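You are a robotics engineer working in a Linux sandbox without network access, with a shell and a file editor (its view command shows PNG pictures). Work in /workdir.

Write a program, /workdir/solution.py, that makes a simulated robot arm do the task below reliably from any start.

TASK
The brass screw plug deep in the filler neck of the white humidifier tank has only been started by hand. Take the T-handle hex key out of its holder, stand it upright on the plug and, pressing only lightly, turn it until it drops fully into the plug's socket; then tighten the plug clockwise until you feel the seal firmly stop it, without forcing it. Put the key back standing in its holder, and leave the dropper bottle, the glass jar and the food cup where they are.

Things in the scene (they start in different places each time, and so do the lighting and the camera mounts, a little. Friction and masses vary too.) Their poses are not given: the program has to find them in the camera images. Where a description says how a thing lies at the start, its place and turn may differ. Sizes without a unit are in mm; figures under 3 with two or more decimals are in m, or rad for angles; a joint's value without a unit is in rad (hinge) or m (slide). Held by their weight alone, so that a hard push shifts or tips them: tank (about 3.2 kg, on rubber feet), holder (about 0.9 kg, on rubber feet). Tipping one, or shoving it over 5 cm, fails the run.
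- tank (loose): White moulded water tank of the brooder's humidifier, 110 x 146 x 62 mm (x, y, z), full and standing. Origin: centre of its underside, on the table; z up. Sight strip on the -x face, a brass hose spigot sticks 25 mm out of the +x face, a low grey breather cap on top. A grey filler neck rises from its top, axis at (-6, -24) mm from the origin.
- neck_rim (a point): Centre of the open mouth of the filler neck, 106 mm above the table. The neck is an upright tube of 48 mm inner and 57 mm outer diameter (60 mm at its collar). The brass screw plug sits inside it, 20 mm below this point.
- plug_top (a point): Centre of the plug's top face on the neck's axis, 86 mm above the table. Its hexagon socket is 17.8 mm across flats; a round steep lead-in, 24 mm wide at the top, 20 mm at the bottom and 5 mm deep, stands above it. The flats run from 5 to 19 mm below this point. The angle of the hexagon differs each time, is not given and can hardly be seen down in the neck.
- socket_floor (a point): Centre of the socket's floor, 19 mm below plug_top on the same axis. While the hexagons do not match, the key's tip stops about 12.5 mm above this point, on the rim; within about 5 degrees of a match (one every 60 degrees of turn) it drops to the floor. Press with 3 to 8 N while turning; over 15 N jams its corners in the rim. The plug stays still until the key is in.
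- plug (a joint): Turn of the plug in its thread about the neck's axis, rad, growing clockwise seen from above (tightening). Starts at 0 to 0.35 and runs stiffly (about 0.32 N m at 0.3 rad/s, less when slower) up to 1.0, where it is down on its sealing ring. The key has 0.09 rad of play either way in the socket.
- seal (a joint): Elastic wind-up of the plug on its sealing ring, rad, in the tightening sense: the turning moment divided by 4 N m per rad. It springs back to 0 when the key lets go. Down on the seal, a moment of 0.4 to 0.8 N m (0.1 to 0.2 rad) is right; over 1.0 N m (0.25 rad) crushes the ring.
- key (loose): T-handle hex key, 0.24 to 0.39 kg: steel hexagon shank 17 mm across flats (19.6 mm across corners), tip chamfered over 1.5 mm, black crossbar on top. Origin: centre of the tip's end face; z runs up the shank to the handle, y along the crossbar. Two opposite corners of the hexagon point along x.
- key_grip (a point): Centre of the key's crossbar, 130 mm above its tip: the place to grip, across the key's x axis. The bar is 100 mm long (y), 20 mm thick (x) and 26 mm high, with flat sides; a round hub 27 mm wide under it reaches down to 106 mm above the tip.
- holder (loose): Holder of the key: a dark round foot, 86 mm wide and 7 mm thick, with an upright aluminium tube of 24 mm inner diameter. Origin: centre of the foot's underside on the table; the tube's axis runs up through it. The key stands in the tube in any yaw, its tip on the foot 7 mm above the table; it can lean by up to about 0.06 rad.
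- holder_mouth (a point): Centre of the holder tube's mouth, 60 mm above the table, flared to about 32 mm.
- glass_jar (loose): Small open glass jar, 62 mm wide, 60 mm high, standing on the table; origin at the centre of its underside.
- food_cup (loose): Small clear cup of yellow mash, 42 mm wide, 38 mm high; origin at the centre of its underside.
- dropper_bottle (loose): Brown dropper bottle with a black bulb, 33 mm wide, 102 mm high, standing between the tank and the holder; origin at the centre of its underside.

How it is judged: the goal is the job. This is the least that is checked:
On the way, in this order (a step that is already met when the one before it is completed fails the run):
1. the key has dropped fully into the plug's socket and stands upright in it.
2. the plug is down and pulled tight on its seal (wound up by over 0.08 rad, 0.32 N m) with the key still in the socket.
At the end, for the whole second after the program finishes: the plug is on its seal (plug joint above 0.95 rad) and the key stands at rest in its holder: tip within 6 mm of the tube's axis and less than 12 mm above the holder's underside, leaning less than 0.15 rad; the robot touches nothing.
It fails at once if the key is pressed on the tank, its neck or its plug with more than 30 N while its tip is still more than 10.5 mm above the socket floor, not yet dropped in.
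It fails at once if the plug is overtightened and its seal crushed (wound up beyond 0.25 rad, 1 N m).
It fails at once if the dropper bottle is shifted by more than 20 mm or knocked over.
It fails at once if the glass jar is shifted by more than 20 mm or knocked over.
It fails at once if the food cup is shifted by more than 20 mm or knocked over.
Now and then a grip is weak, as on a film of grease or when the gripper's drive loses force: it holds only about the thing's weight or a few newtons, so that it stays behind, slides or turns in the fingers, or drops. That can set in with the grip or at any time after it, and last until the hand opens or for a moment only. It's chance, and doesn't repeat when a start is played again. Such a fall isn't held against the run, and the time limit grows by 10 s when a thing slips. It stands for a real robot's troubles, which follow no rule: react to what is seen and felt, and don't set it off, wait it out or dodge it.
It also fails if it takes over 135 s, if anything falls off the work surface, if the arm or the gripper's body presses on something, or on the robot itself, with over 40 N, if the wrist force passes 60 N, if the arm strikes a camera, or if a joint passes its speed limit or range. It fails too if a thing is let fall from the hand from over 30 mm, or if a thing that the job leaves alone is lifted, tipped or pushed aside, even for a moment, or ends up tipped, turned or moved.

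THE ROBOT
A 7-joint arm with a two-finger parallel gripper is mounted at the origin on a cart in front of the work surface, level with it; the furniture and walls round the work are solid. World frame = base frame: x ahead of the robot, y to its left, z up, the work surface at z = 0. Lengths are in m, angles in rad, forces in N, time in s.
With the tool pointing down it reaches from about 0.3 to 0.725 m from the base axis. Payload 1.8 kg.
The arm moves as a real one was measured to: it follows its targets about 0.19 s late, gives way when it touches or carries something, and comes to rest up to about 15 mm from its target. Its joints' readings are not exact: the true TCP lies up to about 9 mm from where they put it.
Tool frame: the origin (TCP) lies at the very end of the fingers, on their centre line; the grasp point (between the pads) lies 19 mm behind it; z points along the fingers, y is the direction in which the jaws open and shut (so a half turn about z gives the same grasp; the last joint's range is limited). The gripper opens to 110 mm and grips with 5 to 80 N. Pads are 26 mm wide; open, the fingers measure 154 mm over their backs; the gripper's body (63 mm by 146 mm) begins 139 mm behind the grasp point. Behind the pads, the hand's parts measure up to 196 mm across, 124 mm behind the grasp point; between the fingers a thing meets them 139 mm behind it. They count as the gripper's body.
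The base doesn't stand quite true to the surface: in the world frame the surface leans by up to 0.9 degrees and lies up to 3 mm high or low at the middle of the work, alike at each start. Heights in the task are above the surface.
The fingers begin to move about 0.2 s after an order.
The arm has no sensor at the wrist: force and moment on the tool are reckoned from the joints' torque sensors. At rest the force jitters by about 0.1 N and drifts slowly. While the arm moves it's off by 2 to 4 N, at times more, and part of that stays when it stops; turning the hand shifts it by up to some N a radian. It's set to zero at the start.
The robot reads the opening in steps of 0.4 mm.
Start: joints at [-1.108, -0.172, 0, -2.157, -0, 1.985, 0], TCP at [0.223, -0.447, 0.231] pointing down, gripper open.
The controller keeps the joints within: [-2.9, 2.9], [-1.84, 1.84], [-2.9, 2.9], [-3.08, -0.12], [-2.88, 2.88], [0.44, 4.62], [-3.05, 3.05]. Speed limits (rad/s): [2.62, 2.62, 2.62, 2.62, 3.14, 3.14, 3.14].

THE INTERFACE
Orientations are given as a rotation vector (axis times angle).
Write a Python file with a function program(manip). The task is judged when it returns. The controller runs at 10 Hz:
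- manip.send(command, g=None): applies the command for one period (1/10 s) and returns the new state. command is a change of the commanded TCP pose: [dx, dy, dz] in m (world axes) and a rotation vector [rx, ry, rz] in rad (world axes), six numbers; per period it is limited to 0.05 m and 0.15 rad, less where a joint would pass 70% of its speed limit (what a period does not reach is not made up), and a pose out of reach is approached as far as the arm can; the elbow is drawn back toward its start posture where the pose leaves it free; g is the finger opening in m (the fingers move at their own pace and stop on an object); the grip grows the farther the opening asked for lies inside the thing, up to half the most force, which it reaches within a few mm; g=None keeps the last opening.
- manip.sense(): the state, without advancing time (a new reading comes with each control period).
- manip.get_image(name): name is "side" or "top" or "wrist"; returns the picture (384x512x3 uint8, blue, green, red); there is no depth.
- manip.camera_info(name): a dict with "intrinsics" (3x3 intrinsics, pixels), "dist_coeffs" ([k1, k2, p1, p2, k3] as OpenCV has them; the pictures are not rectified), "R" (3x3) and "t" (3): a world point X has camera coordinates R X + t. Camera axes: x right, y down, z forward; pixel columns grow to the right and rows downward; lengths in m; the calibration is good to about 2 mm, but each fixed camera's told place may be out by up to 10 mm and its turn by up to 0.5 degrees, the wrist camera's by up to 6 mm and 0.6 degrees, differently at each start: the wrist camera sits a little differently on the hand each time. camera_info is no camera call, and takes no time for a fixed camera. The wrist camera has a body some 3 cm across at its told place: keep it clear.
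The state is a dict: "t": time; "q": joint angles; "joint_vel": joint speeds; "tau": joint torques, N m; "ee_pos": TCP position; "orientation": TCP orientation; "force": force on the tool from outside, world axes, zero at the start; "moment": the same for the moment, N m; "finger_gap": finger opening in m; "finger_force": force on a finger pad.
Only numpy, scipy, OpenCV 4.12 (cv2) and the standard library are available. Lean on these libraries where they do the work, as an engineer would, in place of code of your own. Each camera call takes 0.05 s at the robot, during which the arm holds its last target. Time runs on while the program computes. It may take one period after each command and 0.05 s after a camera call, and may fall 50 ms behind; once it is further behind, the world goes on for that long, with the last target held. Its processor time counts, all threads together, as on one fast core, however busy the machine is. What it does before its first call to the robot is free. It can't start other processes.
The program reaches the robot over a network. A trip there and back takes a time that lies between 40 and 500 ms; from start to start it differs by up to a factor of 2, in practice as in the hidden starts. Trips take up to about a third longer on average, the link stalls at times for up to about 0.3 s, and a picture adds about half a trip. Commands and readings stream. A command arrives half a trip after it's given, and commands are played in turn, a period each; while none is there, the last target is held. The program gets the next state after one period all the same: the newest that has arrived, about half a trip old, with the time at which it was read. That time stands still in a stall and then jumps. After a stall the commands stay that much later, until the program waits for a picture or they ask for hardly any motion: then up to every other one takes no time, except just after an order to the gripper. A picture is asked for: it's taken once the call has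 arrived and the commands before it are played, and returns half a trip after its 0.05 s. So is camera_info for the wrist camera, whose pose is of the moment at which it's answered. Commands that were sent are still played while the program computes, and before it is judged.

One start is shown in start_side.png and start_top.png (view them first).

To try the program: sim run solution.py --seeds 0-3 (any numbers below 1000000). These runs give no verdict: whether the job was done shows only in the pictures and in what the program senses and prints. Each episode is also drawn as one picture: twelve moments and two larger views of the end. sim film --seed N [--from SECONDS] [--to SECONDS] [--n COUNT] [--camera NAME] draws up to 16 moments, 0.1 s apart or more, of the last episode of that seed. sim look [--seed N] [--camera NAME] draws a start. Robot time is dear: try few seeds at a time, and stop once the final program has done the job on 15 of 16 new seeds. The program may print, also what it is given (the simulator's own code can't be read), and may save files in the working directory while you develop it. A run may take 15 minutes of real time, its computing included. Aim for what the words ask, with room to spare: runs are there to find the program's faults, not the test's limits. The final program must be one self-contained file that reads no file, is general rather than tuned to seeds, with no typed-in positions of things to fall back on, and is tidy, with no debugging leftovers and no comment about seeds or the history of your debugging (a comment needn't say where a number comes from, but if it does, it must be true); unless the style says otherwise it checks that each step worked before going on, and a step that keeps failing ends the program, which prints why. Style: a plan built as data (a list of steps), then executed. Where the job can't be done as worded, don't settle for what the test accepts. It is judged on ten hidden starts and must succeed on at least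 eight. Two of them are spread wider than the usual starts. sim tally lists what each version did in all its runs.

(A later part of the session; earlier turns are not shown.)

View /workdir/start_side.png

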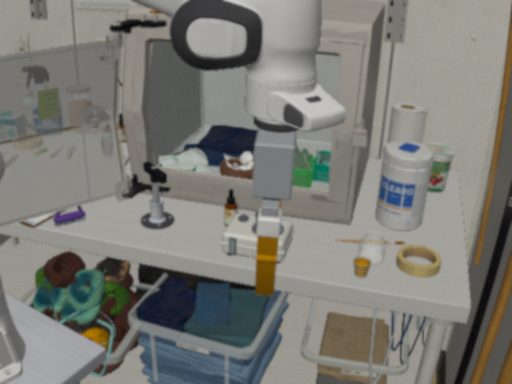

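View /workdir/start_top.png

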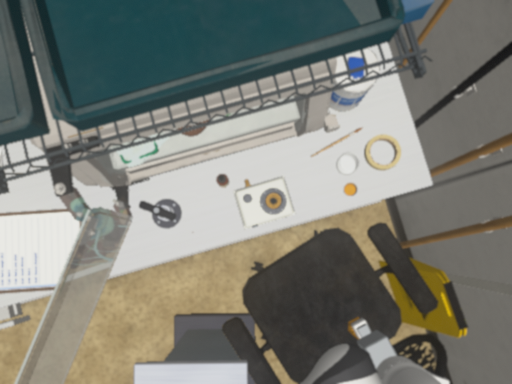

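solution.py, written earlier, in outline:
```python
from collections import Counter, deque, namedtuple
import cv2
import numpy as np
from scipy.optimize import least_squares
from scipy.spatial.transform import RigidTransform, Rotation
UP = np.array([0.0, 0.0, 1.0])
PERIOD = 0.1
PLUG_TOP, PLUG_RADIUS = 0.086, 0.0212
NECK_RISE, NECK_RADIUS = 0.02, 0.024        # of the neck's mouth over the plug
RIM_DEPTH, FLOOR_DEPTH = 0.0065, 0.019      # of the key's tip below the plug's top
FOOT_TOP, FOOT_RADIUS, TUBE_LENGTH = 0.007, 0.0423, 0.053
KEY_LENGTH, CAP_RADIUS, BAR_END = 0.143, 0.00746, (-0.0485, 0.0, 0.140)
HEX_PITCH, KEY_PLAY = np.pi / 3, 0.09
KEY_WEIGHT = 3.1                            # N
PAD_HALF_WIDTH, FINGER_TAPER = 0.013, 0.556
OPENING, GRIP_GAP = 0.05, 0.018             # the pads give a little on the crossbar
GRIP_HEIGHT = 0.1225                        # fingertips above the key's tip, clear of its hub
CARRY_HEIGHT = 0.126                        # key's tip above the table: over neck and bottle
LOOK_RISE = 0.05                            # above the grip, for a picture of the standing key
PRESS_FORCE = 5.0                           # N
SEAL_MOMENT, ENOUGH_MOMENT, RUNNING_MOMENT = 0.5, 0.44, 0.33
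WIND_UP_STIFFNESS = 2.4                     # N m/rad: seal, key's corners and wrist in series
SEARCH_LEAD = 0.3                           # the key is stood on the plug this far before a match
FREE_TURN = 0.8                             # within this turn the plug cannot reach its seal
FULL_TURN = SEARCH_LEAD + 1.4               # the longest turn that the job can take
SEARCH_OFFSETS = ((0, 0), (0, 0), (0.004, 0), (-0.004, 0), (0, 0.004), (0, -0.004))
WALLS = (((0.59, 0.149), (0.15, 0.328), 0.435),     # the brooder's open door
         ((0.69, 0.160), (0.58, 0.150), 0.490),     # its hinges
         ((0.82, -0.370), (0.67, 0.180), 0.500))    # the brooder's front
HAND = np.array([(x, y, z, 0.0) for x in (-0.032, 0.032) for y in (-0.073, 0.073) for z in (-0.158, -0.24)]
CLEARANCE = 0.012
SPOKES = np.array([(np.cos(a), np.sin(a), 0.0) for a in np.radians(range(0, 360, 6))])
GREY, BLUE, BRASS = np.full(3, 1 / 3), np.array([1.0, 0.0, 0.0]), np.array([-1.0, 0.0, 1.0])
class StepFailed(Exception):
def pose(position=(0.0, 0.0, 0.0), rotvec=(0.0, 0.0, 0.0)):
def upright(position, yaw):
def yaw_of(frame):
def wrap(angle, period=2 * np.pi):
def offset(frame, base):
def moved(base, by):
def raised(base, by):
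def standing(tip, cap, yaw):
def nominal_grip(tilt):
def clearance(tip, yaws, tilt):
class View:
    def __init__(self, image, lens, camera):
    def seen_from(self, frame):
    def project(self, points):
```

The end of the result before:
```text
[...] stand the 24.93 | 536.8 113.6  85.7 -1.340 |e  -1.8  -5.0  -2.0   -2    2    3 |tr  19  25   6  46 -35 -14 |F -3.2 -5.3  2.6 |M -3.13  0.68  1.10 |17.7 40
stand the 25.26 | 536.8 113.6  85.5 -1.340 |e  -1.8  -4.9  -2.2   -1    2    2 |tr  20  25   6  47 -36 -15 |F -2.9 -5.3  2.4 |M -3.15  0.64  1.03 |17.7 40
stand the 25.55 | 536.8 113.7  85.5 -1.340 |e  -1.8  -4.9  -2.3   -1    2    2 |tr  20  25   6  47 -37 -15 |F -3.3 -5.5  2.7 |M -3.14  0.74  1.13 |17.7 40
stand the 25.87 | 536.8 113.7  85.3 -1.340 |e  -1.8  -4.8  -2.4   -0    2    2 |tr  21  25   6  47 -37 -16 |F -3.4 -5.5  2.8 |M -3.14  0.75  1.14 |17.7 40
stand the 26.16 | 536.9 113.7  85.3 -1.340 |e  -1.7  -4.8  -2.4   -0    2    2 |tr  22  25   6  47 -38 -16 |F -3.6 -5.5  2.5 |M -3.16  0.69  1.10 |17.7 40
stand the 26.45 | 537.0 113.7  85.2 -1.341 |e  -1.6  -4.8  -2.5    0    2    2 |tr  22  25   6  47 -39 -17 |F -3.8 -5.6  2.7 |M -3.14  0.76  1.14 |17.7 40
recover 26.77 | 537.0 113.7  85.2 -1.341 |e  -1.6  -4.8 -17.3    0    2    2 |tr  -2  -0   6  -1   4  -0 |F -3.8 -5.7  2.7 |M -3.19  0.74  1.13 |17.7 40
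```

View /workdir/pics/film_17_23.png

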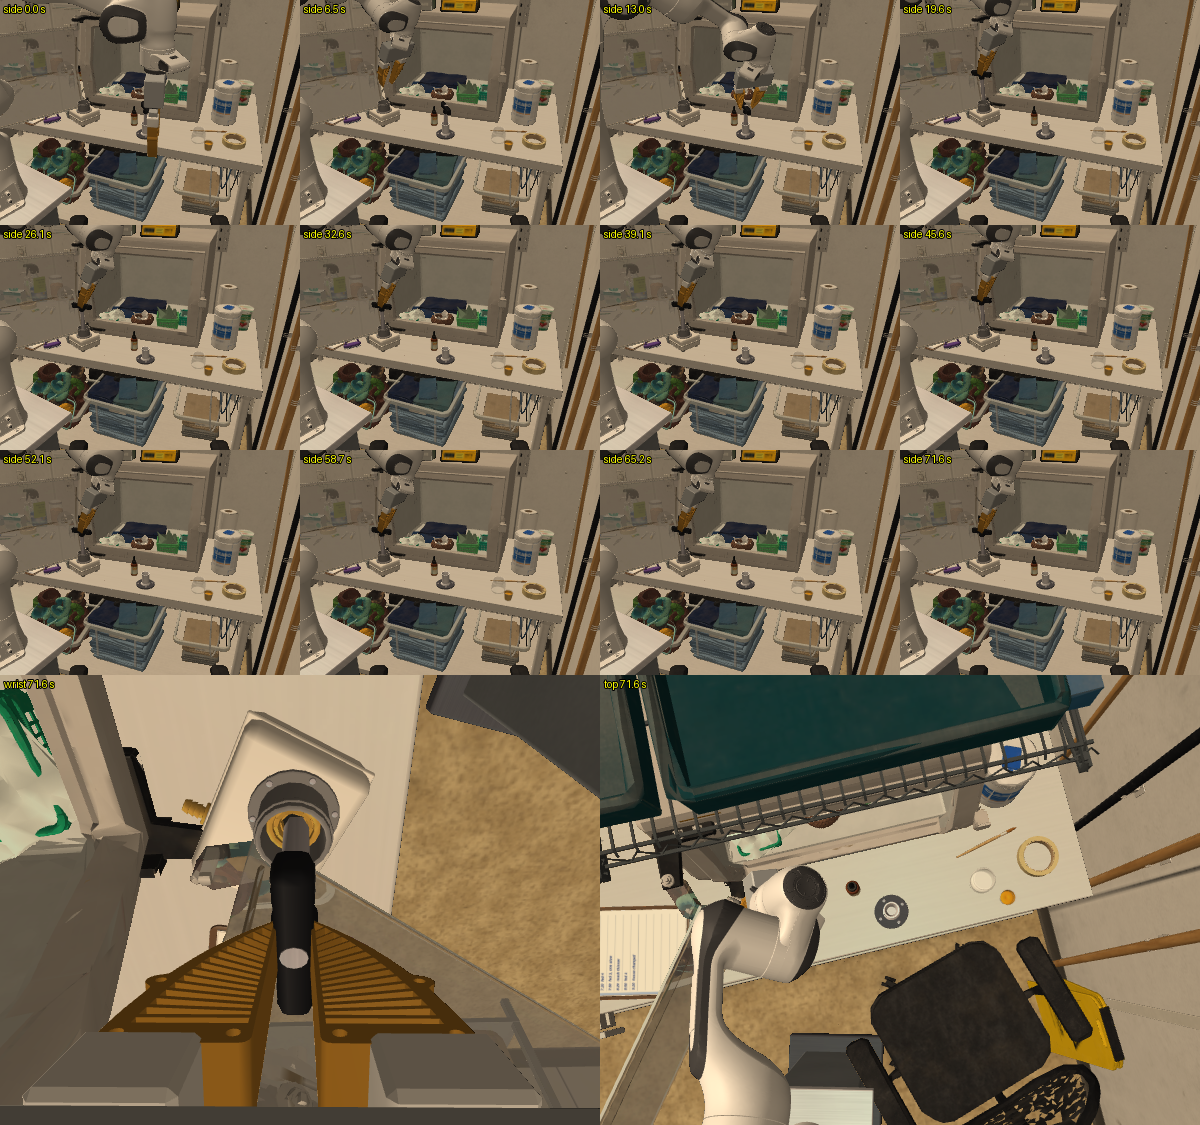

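```bash
cd /workdir && sim film --seed 14 --from 30.5 --to 42.5 --n 4 --camera wrist; cat > dev/tq.py <<'E'
import sys,pickle; sys.path.insert(0,'/workdir')
from solution import *
np.set_printoptions(precision=1,suppress=True,linewidth=250,floatmode='fixed')
A=[0,0,0,0.0825,-0.0825,0,0.088]; D=[0.333,0,0.316,0,0.384,0,0]; AL=np.array([0,-1,1,1,-1,1,1])*np.pi/2
def frames(q):
    T=pose(); o=[]
    for a,d,al,t in zip(A,D,AL,q):
        T=T*pose((a,0,0),(al,0,0))*pose((0,0,d),(0,0,t)); o.append(T)
    return o
def jac(q,p):
    F=frames(q); z=np.array([f.as_matrix()[:3,2] for f in F]); o=np.array([f.translation for f in F])
    return np.c_[np.cross(z,p-o),z].T
if __name__=='__main__':
  log,ims,plug,foot=pickle.load(open(f'/workdir/dev/logs/s{sys.argv[1]}.pkl','rb'))
  last=-9
  for i,l in enumerate(log):
    if not l['tag'].startswith('tighten') or i<8: continue
    if np.abs(l['c']).max()>1e-9 or np.abs(log[i+1]['c']).max()<1e-9: continue
    grip=RigidTransform.from_matrix(l['grip']); tool=pose(l['ee_pos'],l['orientation']); key=tool*grip
    sent=moved(RigidTransform.from_matrix(l['goal']),l['trim'])*grip.inv()
    e=offset(sent,tool); J=jac(l['q'],l['ee_pos'])
    W=np.diag(1/np.array([3,3,3,3,1,1,1.])**2); dq=W@J.T@np.linalg.solve(J@W@J.T,e)
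    a7=tool.rotation.apply(UP); lever=tool.apply(-0.241*UP)-key.translation
    w=np.linalg.lstsq(jac(l['q'],key.translation).T,l['tau'],rcond=None)[0]
    print('%.1f yaw %.3f  proj %.3f  dq7 %.3f  tau7 %.3f  twist %.3f'%(l['t'],yaw_of(key),25*e[3:]@a7/-a7[2],25*dq[6],l['tau'][6],(l['moment']+np.cross(lever,l['force']))[2]),'dq',dq*1e3,'Fkey',key.rotation.inv().apply(l['force']-l['f0']),'q7 %.2f'%l['q'][6])
E
for s in 15 14 6 5 4 3; do echo $s; python3 dev/tq.py $s; done
```

```text
picture: /workdir/pics/part_2_14.png
15
30.3 yaw -2.253  proj -0.783  dq7 -0.656  tau7 0.392  twist 0.105 dq [  4.1 -13.8   4.0 -21.0   4.2  33.0 -26.2] Fkey [2.1 0.4 5.7] q7 2.26
31.5 yaw -2.262  proj 0.230  dq7 0.491  tau7 0.370  twist 0.052 dq [  5.3 -18.4   5.6 -27.6  -1.3  40.3  19.7] Fkey [ 2.1 -0.1  5.8] q7 2.27
34.6 yaw -2.690  proj 0.348  dq7 0.767  tau7 0.686  twist 0.429 dq [  6.7 -18.5   7.3 -28.8  -5.5  39.3  30.7] Fkey [2.5 2.3 6.1] q7 2.76
36.3 yaw -2.467  proj -0.242  dq7 -0.606  tau7 -0.178  twist 0.181 dq [ -0.3  -4.2  -0.8  -6.8  21.1  13.5 -24.2] Fkey [ 1.8 -1.4  6.5] q7 2.53
72.5 yaw -1.466  proj -0.682  dq7 -0.881  tau7 0.140  twist -0.056 dq [  1.4  -9.9   1.5 -19.0  21.5  39.5 -35.2] Fkey [ 1.7 -2.9  5.3] q7 1.44
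73.7 yaw -1.473  proj 0.384  dq7 0.127  tau7 0.199  twist -0.037 dq [  1.2 -15.1   1.2 -26.6  23.3  47.1   5.1] Fkey [ 1.4 -2.9  6.1] q7 1.45
77.5 yaw -2.068  proj 0.508  dq7 0.705  tau7 0.686  twist 0.437 dq [  6.1 -14.7   6.4 -26.8   4.4  46.6  28.2] Fkey [5.5 1.0 6.3] q7 2.04
79.2 yaw -2.219  proj 0.647  dq7 0.963  tau7 1.146  twist 0.956 dq [  6.8 -15.4   7.3 -27.7  -1.1  45.8  38.5] Fkey [3.9 3.0 6.8] q7 2.20
80.7 yaw -2.317  proj 0.678  dq7 0.994  tau7 1.112  twist 0.900 dq [  6.7 -15.2   7.2 -27.9  -1.3  45.4  39.7] Fkey [3.2 2.6 7.4] q7 2.31
82.2 yaw -2.413  proj 0.408  dq7 0.750  tau7 0.684  twist 0.345 dq [  6.9 -14.9   7.4 -27.7  -1.8  44.8  30.0] Fkey [4.3 1.9 6.8] q7 2.42
84.0 yaw -2.625  proj 0.078  dq7 0.522  tau7 0.307  twist 0.018 dq [  7.6 -15.3   8.1 -28.4  -5.3  43.3  20.9] Fkey [3.9 2.6 6.7] q7 2.66
85.3 yaw -2.689  proj 0.117  dq7 0.550  tau7 0.425  twist 0.158 dq [  7.4 -15.5   7.9 -28.8  -4.9  43.1  22.0] Fkey [3.5 3.3 5.9] q7 2.73
86.6 yaw -2.626  proj -0.496  dq7 -0.537  tau7 -0.396  twist 0.095 dq [  3.3 -11.0   3.1 -22.2  11.8  34.9 -21.5] Fkey [4.4 2.8 7.1] q7 2.67
14
29.8 yaw -1.255  proj -0.784  dq7 -0.699  tau7 0.339  twist 0.049 dq [  0.4  -7.2   0.6 -19.6  -7.4  34.5 -28.0] Fkey [-0.8 -1.3  5.2] q7 0.81
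31.0 yaw -1.263  proj 0.277  dq7 0.247  tau7 0.393  twist 0.035 dq [ -0.8  -7.4  -1.1 -19.9  -2.3  34.0   9.9] Fkey [-0.7 -0.6  5.5] q7 0.82
35.5 yaw -2.052  proj 0.546  dq7 0.464  tau7 0.560  twist 0.231 dq [ -1.4  -8.7  -1.8 -21.0  -0.0  30.3  18.6] Fkey [-0.5 -2.1  6.9] q7 1.61
37.0 yaw -2.149  proj 0.523  dq7 0.441  tau7 0.590  twist 0.315 dq [ -1.4  -8.8  -1.8 -21.1  -0.0  29.9  17.7] Fkey [-0.8 -3.1  6.2] q7 1.71
38.4 yaw -2.251  proj 0.634  dq7 0.547  tau7 0.780  twist 0.471 dq [ -1.4  -9.1  -1.9 -21.2   0.1  29.3  21.9] Fkey [-0.8 -2.6  6.2] q7 1.81
39.6 yaw -2.308  proj 0.704  dq7 0.610  tau7 0.838  twist 0.495 dq [ -1.6  -9.2  -2.1 -21.4   0.2  29.1  24.4] Fkey [-0.0 -1.8  6.7] q7 1.87
40.7 yaw -2.337  proj 0.729  dq7 0.632  tau7 0.880  twist 0.572 dq [ -1.6  -9.2  -2.2 -21.4  -0.0  28.9  25.3] Fkey [-0.1 -2.0  6.9] q7 1.90
42.9 yaw -1.943  proj -0.379  dq7 -0.407  tau7 -0.190  twist 0.097 dq [ -1.6  -8.5  -1.0 -20.6  -3.5  30.9 -16.3] Fkey [-0.3 -0.9  6.2] q7 1.51
6
29.1 yaw -1.200  proj -0.701  dq7 -0.663  tau7 0.372  twist 0.107 dq [  2.3  -4.2   2.5 -15.8   7.2  31.2 -26.5] Fkey [ 0.7 -0.6  4.9] q7 0.96
30.2 yaw -1.209  proj 0.319  dq7 0.345  tau7 0.441  twist 0.107 dq [  2.3  -4.0   2.2 -15.4   7.7  30.5  13.8] Fkey [ 0.4 -1.2  5.8] q7 0.97
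34.6 yaw -2.001  proj 0.526  dq7 0.503  tau7 0.389  twist 0.092 dq [  1.8  -2.7   1.7 -13.5   9.7  28.4  20.1] Fkey [1.4 3.3 5.4] q7 1.76
36.1 yaw -2.117  proj 0.674  dq7 0.649  tau7 0.572  twist 0.268 dq [  1.8  -2.5   1.6 -13.1   9.8  28.1  26.0] Fkey [0.7 3.0 4.0] q7 1.88
37.3 yaw -2.175  proj 0.735  dq7 0.708  tau7 0.569  twist 0.252 dq [  1.8  -2.4   1.6 -13.0   9.8  27.9  28.3] Fkey [0.8 3.4 3.3] q7 1.94
38.4 yaw -2.209  proj 0.761  dq7 0.733  tau7 0.595  twist 0.238 dq [  1.8  -2.3   1.6 -12.9   9.9  27.8  29.3] Fkey [0.7 4.2 3.3] q7 1.97
40.4 yaw -1.855  proj -0.349  dq7 -0.374  tau7 -0.169  twist 0.144 dq [  1.5  -3.1   1.7 -14.1   9.2  29.0 -15.0] Fkey [2.1 1.3 4.5] q7 1.62
57.0 yaw -0.528  proj -0.671  dq7 -0.910  tau7 0.003  twist -0.240 dq [ -2.6   0.5  -1.9 -10.5  11.8  31.0 -36.4] Fkey [-0.7 -0.2  6.9] q7 0.28
58.2 yaw -0.537  proj 0.345  dq7 0.070  tau7 -0.009  twist -0.303 dq [ -2.8   0.4  -2.5 -10.5  13.2  30.9   2.8] Fkey [-0.9  0.2  6.5] q7 0.29
60.0 yaw -0.742  proj 0.444  dq7 0.163  tau7 0.194  twist -0.136 dq [ -2.8  -1.2  -2.5 -12.4  13.5  31.6   6.5] Fkey [-0.2  1.2  5.7] q7 0.49
61.6 yaw -0.904  proj 0.564  dq7 0.271  tau7 0.321  twist 0.005 dq [ -2.8  -3.1  -2.6 -15.2  14.3  33.9  10.9] Fkey [-0.6  1.3  6.6] q7 0.65
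63.1 yaw -1.014  proj 0.731  dq7 0.400  tau7 0.482  twist 0.175 dq [ -3.2  -4.6  -3.0 -17.4  15.7  35.7  16.0] Fkey [-0.3  1.7  6.2] q7 0.76
64.2 yaw -1.059  proj 0.799  dq7 0.454  tau7 0.615  twist 0.250 dq [ -3.4  -5.3  -3.2 -18.4  16.3  36.4  18.1] Fkey [-0.7  1.1  6.2] q7 0.80
66.1 yaw -0.738  proj -0.270  dq7 -0.467  tau7 -0.319  twist -0.003 dq [ -1.8  -1.0  -1.3 -12.0  10.7  30.9 -18.7] Fkey [ 0.0 -1.0  6.9] q7 0.48
81.2 yaw -0.751  proj -0.718  dq7 -0.650  tau7 0.346  twist -0.011 dq [  0.3  -3.8   0.4 -13.4  -4.4  27.8 -26.0] Fkey [-0.1 -0.9  4.8] q7 0.51
82.3 yaw -0.760  proj 0.288  dq7 0.346  tau7 0.136  twist -0.197 dq [  0.3  -3.9   0.2 -13.5  -3.9  27.3  13.8] Fkey [-0.3  0.4  4.3] q7 0.52
84.1 yaw -0.961  proj 0.494  dq7 0.544  tau7 0.534  twist 0.217 dq [  0.2  -4.2  -0.0 -13.8  -3.9  26.9  21.7] Fkey [0.5 0.8 4.5] q7 0.72
85.6 yaw -1.077  proj 0.658  dq7 0.701  tau7 0.638  twist 0.364 dq [  0.1  -4.5  -0.2 -14.1  -3.9  27.0  28.1] Fkey [0.3 0.7 4.4] q7 0.84
86.8 yaw -1.129  proj 0.711  dq7 0.752  tau7 0.770  twist 0.437 dq [  0.1  -4.6  -0.2 -14.2  -3.8  27.0  30.1] Fkey [0.0 0.3 5.5] q7 0.89
87.8 yaw -1.160  proj 0.739  dq7 0.779  tau7 0.756  twist 0.456 dq [  0.1  -4.6  -0.2 -14.3  -3.8  27.0  31.2] Fkey [0.1 0.6 5.3] q7 0.92
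89.8 yaw -0.808  proj -0.367  dq7 -0.310  tau7 -0.341  twist -0.015 dq [  0.1  -3.9   0.2 -13.3  -4.2  26.8 -12.4] Fkey [ 0.3 -0.3  4.5] q7 0.57
5
28.6 yaw -1.149  proj -0.789  dq7 -0.612  tau7 0.141  twist -0.168 dq [  3.9  -0.3   4.0 -14.0   1.3  35.9 -24.5] Fkey [-0.3 -0.7  5.3] q7 0.75
29.9 yaw -1.156  proj 0.280  dq7 0.323  tau7 0.290  twist -0.039 dq [  2.4  -0.3   2.1 -14.0   6.4  35.6  12.9] Fkey [-0.1 -2.2  5.5] q7 0.76
34.4 yaw -1.947  proj 0.512  dq7 0.532  tau7 0.226  twist -0.072 dq [  2.4  -2.8   2.0 -17.8   8.5  38.2  21.3] Fkey [-0.5 -0.0  7.5] q7 1.55
36.1 yaw -2.056  proj 0.579  dq7 0.598  tau7 0.437  twist 0.153 dq [  2.5  -3.3   2.0 -18.4   8.6  38.5  23.9] Fkey [-0.4 -0.8  7.6] q7 1.66
37.6 yaw -2.135  proj 0.698  dq7 0.715  tau7 0.471  twist 0.193 dq [  2.5  -3.6   1.9 -18.8   8.6  38.8  28.6] Fkey [ 0.0 -0.2  7.0] q7 1.74
38.9 yaw -2.168  proj 0.726  dq7 0.735  tau7 0.426  twist 0.128 dq [  2.3  -3.6   1.7 -18.9   8.5  38.9  29.4] Fkey [0.9 0.3 6.6] q7 1.78
41.0 yaw -1.849  proj -0.392  dq7 -0.377  tau7 -0.705  twist -0.384 dq [  1.4  -2.6   1.7 -17.3   6.1  38.0 -15.1] Fkey [ 1.1 -0.3  8.8] q7 1.46
4
29.3 yaw -1.123  proj -0.622  dq7 -0.770  tau7 0.254  twist -0.079 dq [ -1.6  -3.1  -1.0 -15.5   7.9  29.0 -30.8] Fkey [-1.3  1.1  5.2] q7 1.11
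30.5 yaw -1.132  proj 0.392  dq7 0.228  tau7 0.232  twist -0.074 dq [ -1.5  -3.3  -1.4 -15.6   8.5  28.6   9.1] Fkey [-1.6  0.8  3.7] q7 1.12
35.0 yaw -1.924  proj 0.597  dq7 0.406  tau7 0.440  twist 0.142 dq [ -1.6  -8.5  -1.6 -22.9  10.2  32.7  16.2] Fkey [-2.2 -3.0  6.4] q7 1.91
36.6 yaw -2.047  proj 0.597  dq7 0.412  tau7 0.414  twist 0.134 dq [ -1.6  -9.3  -1.5 -23.9   9.9  33.3  16.5] Fkey [-3.2 -3.7  6.7] q7 2.03
38.2 yaw -2.160  proj 0.824  dq7 0.644  tau7 0.682  twist 0.387 dq [ -1.4  -9.9  -1.5 -24.9   9.8  33.8  25.7] Fkey [-3.0 -3.2  5.1] q7 2.15
39.3 yaw -2.187  proj 0.854  dq7 0.677  tau7 0.734  twist 0.436 dq [ -1.4 -10.1  -1.5 -25.1   9.8  34.0  27.1] Fkey [-3.1 -3.6  4.8] q7 2.17
41.3 yaw -1.870  proj -0.296  dq7 -0.486  tau7 -0.405  twist -0.097 dq [ -2.0  -8.1  -1.5 -22.3   9.5  32.5 -19.4] Fkey [-1.6 -0.7  6.0] q7 1.86
3
27.6 yaw -0.971  proj -0.688  dq7 -0.768  tau7 0.308  twist 0.010 dq [  0.8  -1.0   1.8 -13.0  14.6  33.3 -30.7] Fkey [ 0.0 -0.8  4.8] q7 0.61
28.6 yaw -0.980  proj 0.334  dq7 0.236  tau7 0.348  twist 0.024 dq [  0.9  -0.8   1.1 -12.7  15.1  32.3   9.4] Fkey [ 1.2 -1.2  4.6] q7 0.62
33.1 yaw -1.771  proj 0.566  dq7 0.445  tau7 0.527  twist 0.226 dq [  0.8  -4.6   0.8 -17.8  16.1  33.4  17.8] Fkey [ 1.4 -2.0  7.4] q7 1.41
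34.8 yaw -1.884  proj 0.549  dq7 0.429  tau7 0.566  twist 0.251 dq [  0.8  -5.2   0.8 -18.7  16.1  33.6  17.2] Fkey [ 0.4 -1.3  7.2] q7 1.52
36.4 yaw -2.002  proj 0.543  dq7 0.422  tau7 0.585  twist 0.283 dq [  0.8  -5.9   0.8 -19.7  16.1  33.9  16.9] Fkey [ 1.3 -1.1  8.5] q7 1.64
37.8 yaw -2.115  proj 0.750  dq7 0.624  tau7 0.783  twist 0.515 dq [  0.8  -6.5   0.6 -20.5  16.1  34.0  25.0] Fkey [0.8 0.2 8.2] q7 1.75
39.0 yaw -2.149  proj 0.777  dq7 0.643  tau7 0.870  twist 0.552 dq [  0.6  -6.7   0.4 -20.8  16.1  34.1  25.7] Fkey [1.5 0.5 8.2] q7 1.79
40.9 yaw -1.833  proj -0.394  dq7 -0.386  tau7 -0.292  twist 0.036 dq [  1.3  -5.0   1.7 -18.4   6.6  34.0 -15.4] Fkey [ 3.0 -1.2  7.3] q7 1.47
```

View /workdir/pics/part_2_14.png

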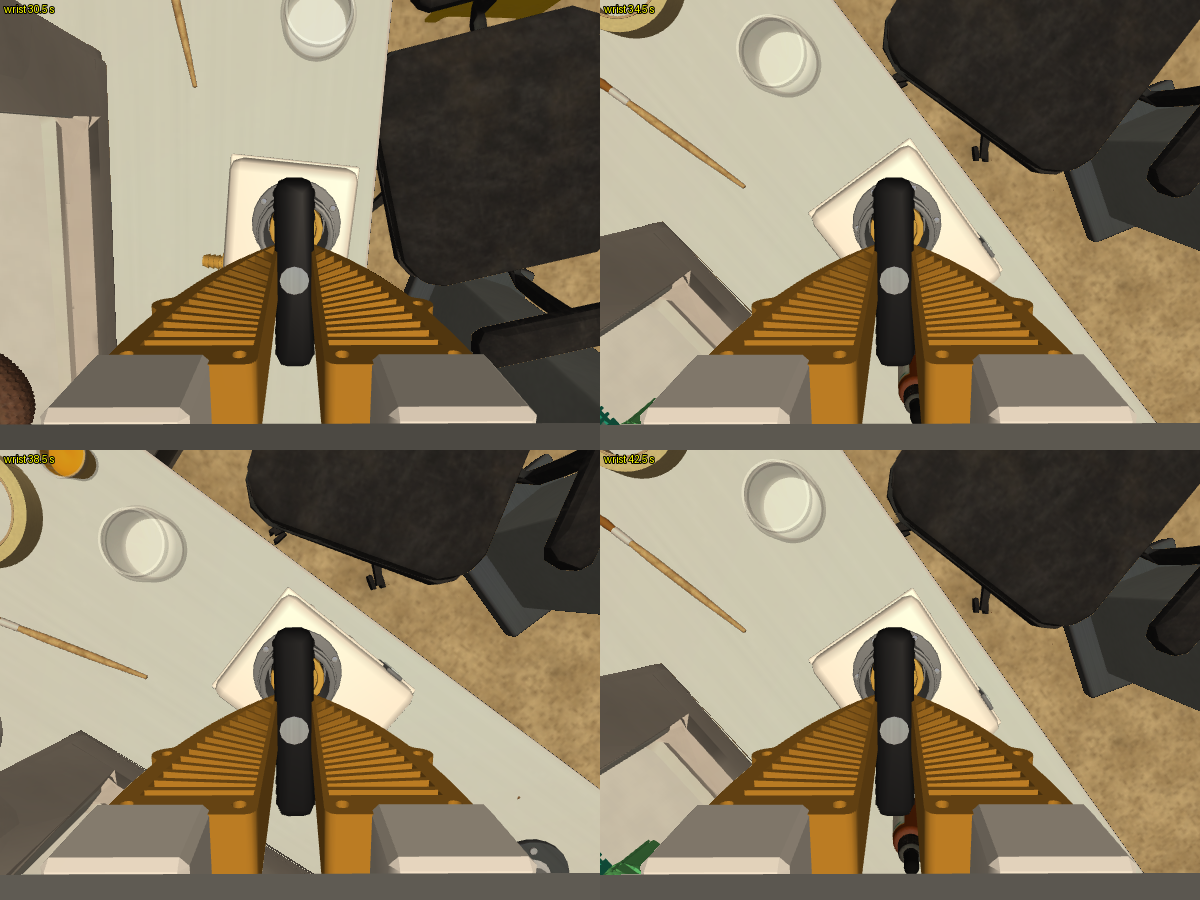

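```bash
cd /workdir && cat > dev/tq2.py <<'E'
import sys,pickle; sys.path.insert(0,'/workdir'); sys.path.insert(0,'/workdir/dev')
from solution import *
from tq import jac,frames
np.set_printoptions(precision=2,suppress=True,linewidth=250,floatmode='fixed')
KQ=np.array([40,30,50,25,35,25,10.]); KX=np.array([400,400,400,15,15,15.])
for sd in sys.argv[1:]:
  log,ims,plug,foot=pickle.load(open(f'/workdir/dev/logs/s{sd}.pkl','rb')); q0=log[0]['q']; print(sd)
  for i,l in enumerate(log[:-1]):
    if not l['tag'].startswith('tighten') or i<8: continue
    if np.abs(l['c']).max()>1e-9 or np.abs(log[i+1]['c']).max()<1e-9: continue
    grip=RigidTransform.from_matrix(l['grip']); tool=pose(l['ee_pos'],l['orientation']); key=tool*grip
    sent=moved(RigidTransform.from_matrix(l['goal']),l['trim'])*grip.inv()
    e=offset(sent,tool); J=jac(l['q'],l['ee_pos']); n=np.linalg.svd(J)[2][-1]; n*=np.sign(n[2])
    dq=np.linalg.pinv(J)@e
    a7=tool.rotation.apply(UP); wrist=tool.apply(-0.348*UP)
    d3=dq-n*dq[2]/n[2]
    print('%.1f'%l['t'],'q',l['q'],'n',n,'n.(q-q0) %.3f'%(n@(l['q']-q0)),'| proj %.3f pinv %.3f  q3fix %.3f'%(25*e[3:]@a7,15*e[3:]@a7+10*dq[6],15*e[3:]@a7+10*d3[6]))
E
python3 dev/tq2.py 15 14 6 4
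```

```text
15
30.3 q [ 0.06 -0.06  0.02 -2.16  0.13  2.20  2.26] n [-0.71 -0.00  0.70  0.00  0.05 -0.01 -0.04] n.(q-q0) -0.895 | proj -0.774 pinv -0.726  q3fix -0.725
31.5 q [ 0.07 -0.06  0.02 -2.16  0.13  2.20  2.27] n [-0.71 -0.00  0.70  0.00  0.05 -0.01 -0.04] n.(q-q0) -0.903 | proj 0.228 pinv 0.333  q3fix 0.336
34.6 q [ 0.09 -0.09  0.02 -2.20  0.07  2.26  2.76] n [-0.71 -0.00  0.70  0.00  0.08 -0.00 -0.06] n.(q-q0) -0.993 | proj 0.344 pinv 0.512  q3fix 0.519
36.3 q [ 0.10 -0.09  0.01 -2.20  0.08  2.26  2.53] n [-0.71 -0.00  0.70  0.00  0.08 -0.00 -0.06] n.(q-q0) -0.995 | proj -0.239 pinv -0.384  q3fix -0.387
72.5 q [ 0.07  0.03 -0.01 -2.03  0.17  2.04  1.44] n [-0.70 -0.00  0.71 -0.00 -0.03  0.00  0.02] n.(q-q0) -0.813 | proj -0.674 pinv -0.757  q3fix -0.757
73.7 q [ 0.07  0.03 -0.01 -2.03  0.17  2.05  1.45] n [-0.70 -0.00  0.71 -0.00 -0.02  0.00  0.02] n.(q-q0) -0.814 | proj 0.379 pinv 0.278  q3fix 0.278
77.5 q [ 0.07 -0.04 -0.01 -2.14  0.17  2.17  2.04] n [-0.71  0.00  0.70  0.00  0.04 -0.00 -0.03] n.(q-q0) -0.888 | proj 0.501 pinv 0.582  q3fix 0.585
79.2 q [ 0.07 -0.06  0.00 -2.16  0.16  2.20  2.20] n [-0.71  0.00  0.70  0.00  0.05 -0.01 -0.04] n.(q-q0) -0.910 | proj 0.638 pinv 0.768  q3fix 0.772
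80.7 q [ 0.07 -0.07  0.00 -2.18  0.15  2.22  2.31] n [-0.71  0.00  0.70  0.00  0.06 -0.01 -0.04] n.(q-q0) -0.933 | proj 0.669 pinv 0.798  q3fix 0.803
82.2 q [ 0.08 -0.08  0.00 -2.19  0.14  2.23  2.42] n [-0.71  0.00  0.70  0.00  0.07 -0.01 -0.05] n.(q-q0) -0.953 | proj 0.403 pinv 0.541  q3fix 0.547
84.0 q [ 0.09 -0.09  0.01 -2.21  0.11  2.26  2.66] n [-0.71  0.00  0.70  0.00  0.08 -0.01 -0.06] n.(q-q0) -0.990 | proj 0.077 pinv 0.254  q3fix 0.262
85.3 q [ 0.09 -0.09  0.01 -2.21  0.09  2.26  2.73] n [-0.71 -0.00  0.70  0.00  0.08 -0.01 -0.06] n.(q-q0) -1.005 | proj 0.115 pinv 0.288  q3fix 0.296
86.6 q [ 0.09 -0.09  0.01 -2.21  0.09  2.26  2.67] n [-0.71 -0.00  0.70  0.00  0.08 -0.01 -0.06] n.(q-q0) -1.003 | proj -0.489 pinv -0.507  q3fix -0.506
14
29.8 q [-0.41  0.38 -0.04 -1.55  0.01  1.93  0.81] n [-0.60 -0.01  0.72 -0.00 -0.29  0.00  0.17] n.(q-q0) -0.322 | proj -0.784 pinv -0.746  q3fix -0.752
31.0 q [-0.41  0.38 -0.03 -1.55  0.01  1.93  0.82] n [-0.60 -0.01  0.72 -0.00 -0.29  0.00  0.17] n.(q-q0) -0.315 | proj 0.277 pinv 0.262  q3fix 0.268
35.5 q [-0.40  0.38 -0.04 -1.55  0.01  1.93  1.61] n [-0.60 -0.01  0.72 -0.00 -0.29  0.00  0.17] n.(q-q0) -0.193 | proj 0.546 pinv 0.508  q3fix 0.517
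37.0 q [-0.40  0.38 -0.04 -1.55  0.01  1.93  1.71] n [-0.60 -0.01  0.72 -0.00 -0.29  0.00  0.17] n.(q-q0) -0.176 | proj 0.523 pinv 0.486  q3fix 0.494
38.4 q [-0.40  0.38 -0.04 -1.55  0.01  1.93  1.81] n [-0.60 -0.01  0.72 -0.00 -0.29  0.00  0.17] n.(q-q0) -0.159 | proj 0.634 pinv 0.593  q3fix 0.604
39.6 q [-0.40  0.38 -0.04 -1.55  0.01  1.93  1.87] n [-0.60 -0.01  0.72 -0.00 -0.29  0.00  0.17] n.(q-q0) -0.149 | proj 0.704 pinv 0.660  q3fix 0.671
40.7 q [-0.40  0.38 -0.04 -1.55  0.01  1.93  1.90] n [-0.60 -0.01  0.72 -0.00 -0.29  0.00  0.17] n.(q-q0) -0.143 | proj 0.729 pinv 0.683  q3fix 0.695
42.9 q [-0.44  0.38  0.01 -1.55 -0.01  1.93  1.51] n [-0.60  0.00  0.72  0.00 -0.29 -0.00  0.17] n.(q-q0) -0.135 | proj -0.379 pinv -0.387  q3fix -0.388
6
29.1 q [-0.25  0.11  0.01 -1.93  0.00  2.04  0.96] n [-0.69  0.00  0.72 -0.00 -0.09  0.00  0.06] n.(q-q0) -0.525 | proj -0.701 pinv -0.685  q3fix -0.688
30.2 q [-0.25  0.11  0.01 -1.93  0.00  2.04  0.97] n [-0.69  0.00  0.72 -0.00 -0.09  0.00  0.06] n.(q-q0) -0.525 | proj 0.319 pinv 0.329  q3fix 0.328
34.6 q [-0.23  0.11 -0.01 -1.93  0.00  2.04  1.76] n [-0.69 -0.00  0.72 -0.00 -0.09  0.00  0.06] n.(q-q0) -0.500 | proj 0.526 pinv 0.516  q3fix 0.515
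36.1 q [-0.23  0.11 -0.01 -1.93  0.00  2.04  1.88] n [-0.69 -0.00  0.72 -0.00 -0.09  0.00  0.06] n.(q-q0) -0.493 | proj 0.674 pinv 0.664  q3fix 0.663
37.3 q [-0.23  0.11 -0.01 -1.93  0.00  2.04  1.94] n [-0.69 -0.00  0.72 -0.00 -0.09  0.00  0.06] n.(q-q0) -0.489 | proj 0.735 pinv 0.724  q3fix 0.723
38.4 q [-0.23  0.11 -0.01 -1.93  0.00  2.04  1.97] n [-0.69 -0.00  0.72 -0.00 -0.09  0.00  0.06] n.(q-q0) -0.487 | proj 0.761 pinv 0.750  q3fix 0.749
40.4 q [-0.23  0.11 -0.01 -1.93  0.00  2.04  1.62] n [-0.69 -0.00  0.72 -0.00 -0.09  0.00  0.06] n.(q-q0) -0.509 | proj -0.349 pinv -0.358  q3fix -0.360
57.0 q [-0.25  0.13  0.00 -1.90  0.01  2.02  0.28] n [-0.69  0.00  0.72 -0.00 -0.10  0.00  0.07] n.(q-q0) -0.570 | proj -0.671 pinv -0.764  q3fix -0.765
58.2 q [-0.25  0.13  0.00 -1.91  0.01  2.02  0.29] n [-0.69  0.00  0.72 -0.00 -0.10  0.00  0.07] n.(q-q0) -0.570 | proj 0.345 pinv 0.235  q3fix 0.237
60.0 q [-0.25  0.13 -0.00 -1.91  0.01  2.02  0.49] n [-0.69 -0.00  0.72 -0.00 -0.10  0.00  0.07] n.(q-q0) -0.558 | proj 0.444 pinv 0.332  q3fix 0.334
61.6 q [-0.25  0.13 -0.00 -1.91  0.01  2.02  0.65] n [-0.69 -0.00  0.72 -0.00 -0.10  0.00  0.07] n.(q-q0) -0.548 | proj 0.564 pinv 0.447  q3fix 0.449
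63.1 q [-0.25  0.13 -0.00 -1.91  0.01  2.02  0.76] n [-0.69 -0.00  0.72 -0.00 -0.10  0.00  0.07] n.(q-q0) -0.540 | proj 0.731 pinv 0.599  q3fix 0.602
64.2 q [-0.25  0.13 -0.00 -1.91  0.01  2.02  0.80] n [-0.69 -0.00  0.72 -0.00 -0.10  0.00  0.07] n.(q-q0) -0.537 | proj 0.799 pinv 0.661  q3fix 0.664
66.1 q [-0.25  0.13 -0.00 -1.91  0.01  2.02  0.48] n [-0.69 -0.00  0.72 -0.00 -0.10  0.00  0.07] n.(q-q0) -0.560 | proj -0.270 pinv -0.348  q3fix -0.348
81.2 q [-0.24  0.11  0.00 -1.93 -0.00  2.04  0.51] n [-0.69  0.00  0.72  0.00 -0.09 -0.00  0.06] n.(q-q0) -0.564 | proj -0.718 pinv -0.690  q3fix -0.691
82.3 q [-0.24  0.11  0.00 -1.93 -0.00  2.04  0.52] n [-0.69  0.00  0.72  0.00 -0.09 -0.00  0.06] n.(q-q0) -0.563 | proj 0.288 pinv 0.310  q3fix 0.311
84.1 q [-0.24  0.11  0.00 -1.93 -0.00  2.04  0.72] n [-0.69  0.00  0.72  0.00 -0.09 -0.00  0.06] n.(q-q0) -0.551 | proj 0.494 pinv 0.513  q3fix 0.514
85.6 q [-0.24  0.11  0.00 -1.93 -0.00  2.04  0.84] n [-0.69  0.00  0.72  0.00 -0.09 -0.00  0.06] n.(q-q0) -0.545 | proj 0.658 pinv 0.674  q3fix 0.676
86.8 q [-0.24  0.11  0.00 -1.93 -0.00  2.04  0.89] n [-0.69  0.00  0.72  0.00 -0.09 -0.00  0.06] n.(q-q0) -0.541 | proj 0.711 pinv 0.726  q3fix 0.727
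87.8 q [-0.24  0.11  0.00 -1.93 -0.00  2.04  0.92] n [-0.69  0.00  0.72  0.00 -0.09 -0.00  0.06] n.(q-q0) -0.540 | proj 0.739 pinv 0.754  q3fix 0.755
89.8 q [-0.24  0.11  0.00 -1.93 -0.00  2.04  0.57] n [-0.69  0.00  0.72  0.00 -0.09 -0.00  0.06] n.(q-q0) -0.561 | proj -0.367 pinv -0.344  q3fix -0.345
4
29.3 q [-0.03  0.15  0.01 -1.87  0.00  2.02  1.11] n [-0.68  0.00  0.72 -0.00 -0.12  0.00  0.08] n.(q-q0) -0.637 | proj -0.622 pinv -0.678  q3fix -0.680
30.5 q [-0.03  0.15  0.01 -1.87  0.00  2.02  1.12] n [-0.68  0.00  0.72 -0.00 -0.12  0.00  0.08] n.(q-q0) -0.636 | proj 0.392 pinv 0.327  q3fix 0.328
35.0 q [-0.01  0.15 -0.01 -1.87  0.00  2.02  1.91] n [-0.68 -0.00  0.72 -0.00 -0.12  0.00  0.08] n.(q-q0) -0.601 | proj 0.597 pinv 0.521  q3fix 0.522
36.6 q [-0.01  0.15 -0.01 -1.87  0.00  2.02  2.03] n [-0.68 -0.00  0.72 -0.00 -0.12  0.00  0.08] n.(q-q0) -0.591 | proj 0.597 pinv 0.523  q3fix 0.525
38.2 q [-0.01  0.15 -0.01 -1.87  0.00  2.02  2.15] n [-0.68 -0.00  0.72 -0.00 -0.12  0.00  0.08] n.(q-q0) -0.582 | proj 0.824 pinv 0.751  q3fix 0.753
39.3 q [-0.01  0.15 -0.01 -1.87  0.00  2.02  2.17] n [-0.68 -0.00  0.72 -0.00 -0.12  0.00  0.08] n.(q-q0) -0.579 | proj 0.854 pinv 0.782  q3fix 0.785
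41.3 q [-0.01  0.15 -0.01 -1.87  0.00  2.02  1.86] n [-0.68 -0.00  0.72 -0.00 -0.12  0.00  0.08] n.(q-q0) -0.604 | proj -0.296 pinv -0.370  q3fix -0.371
```

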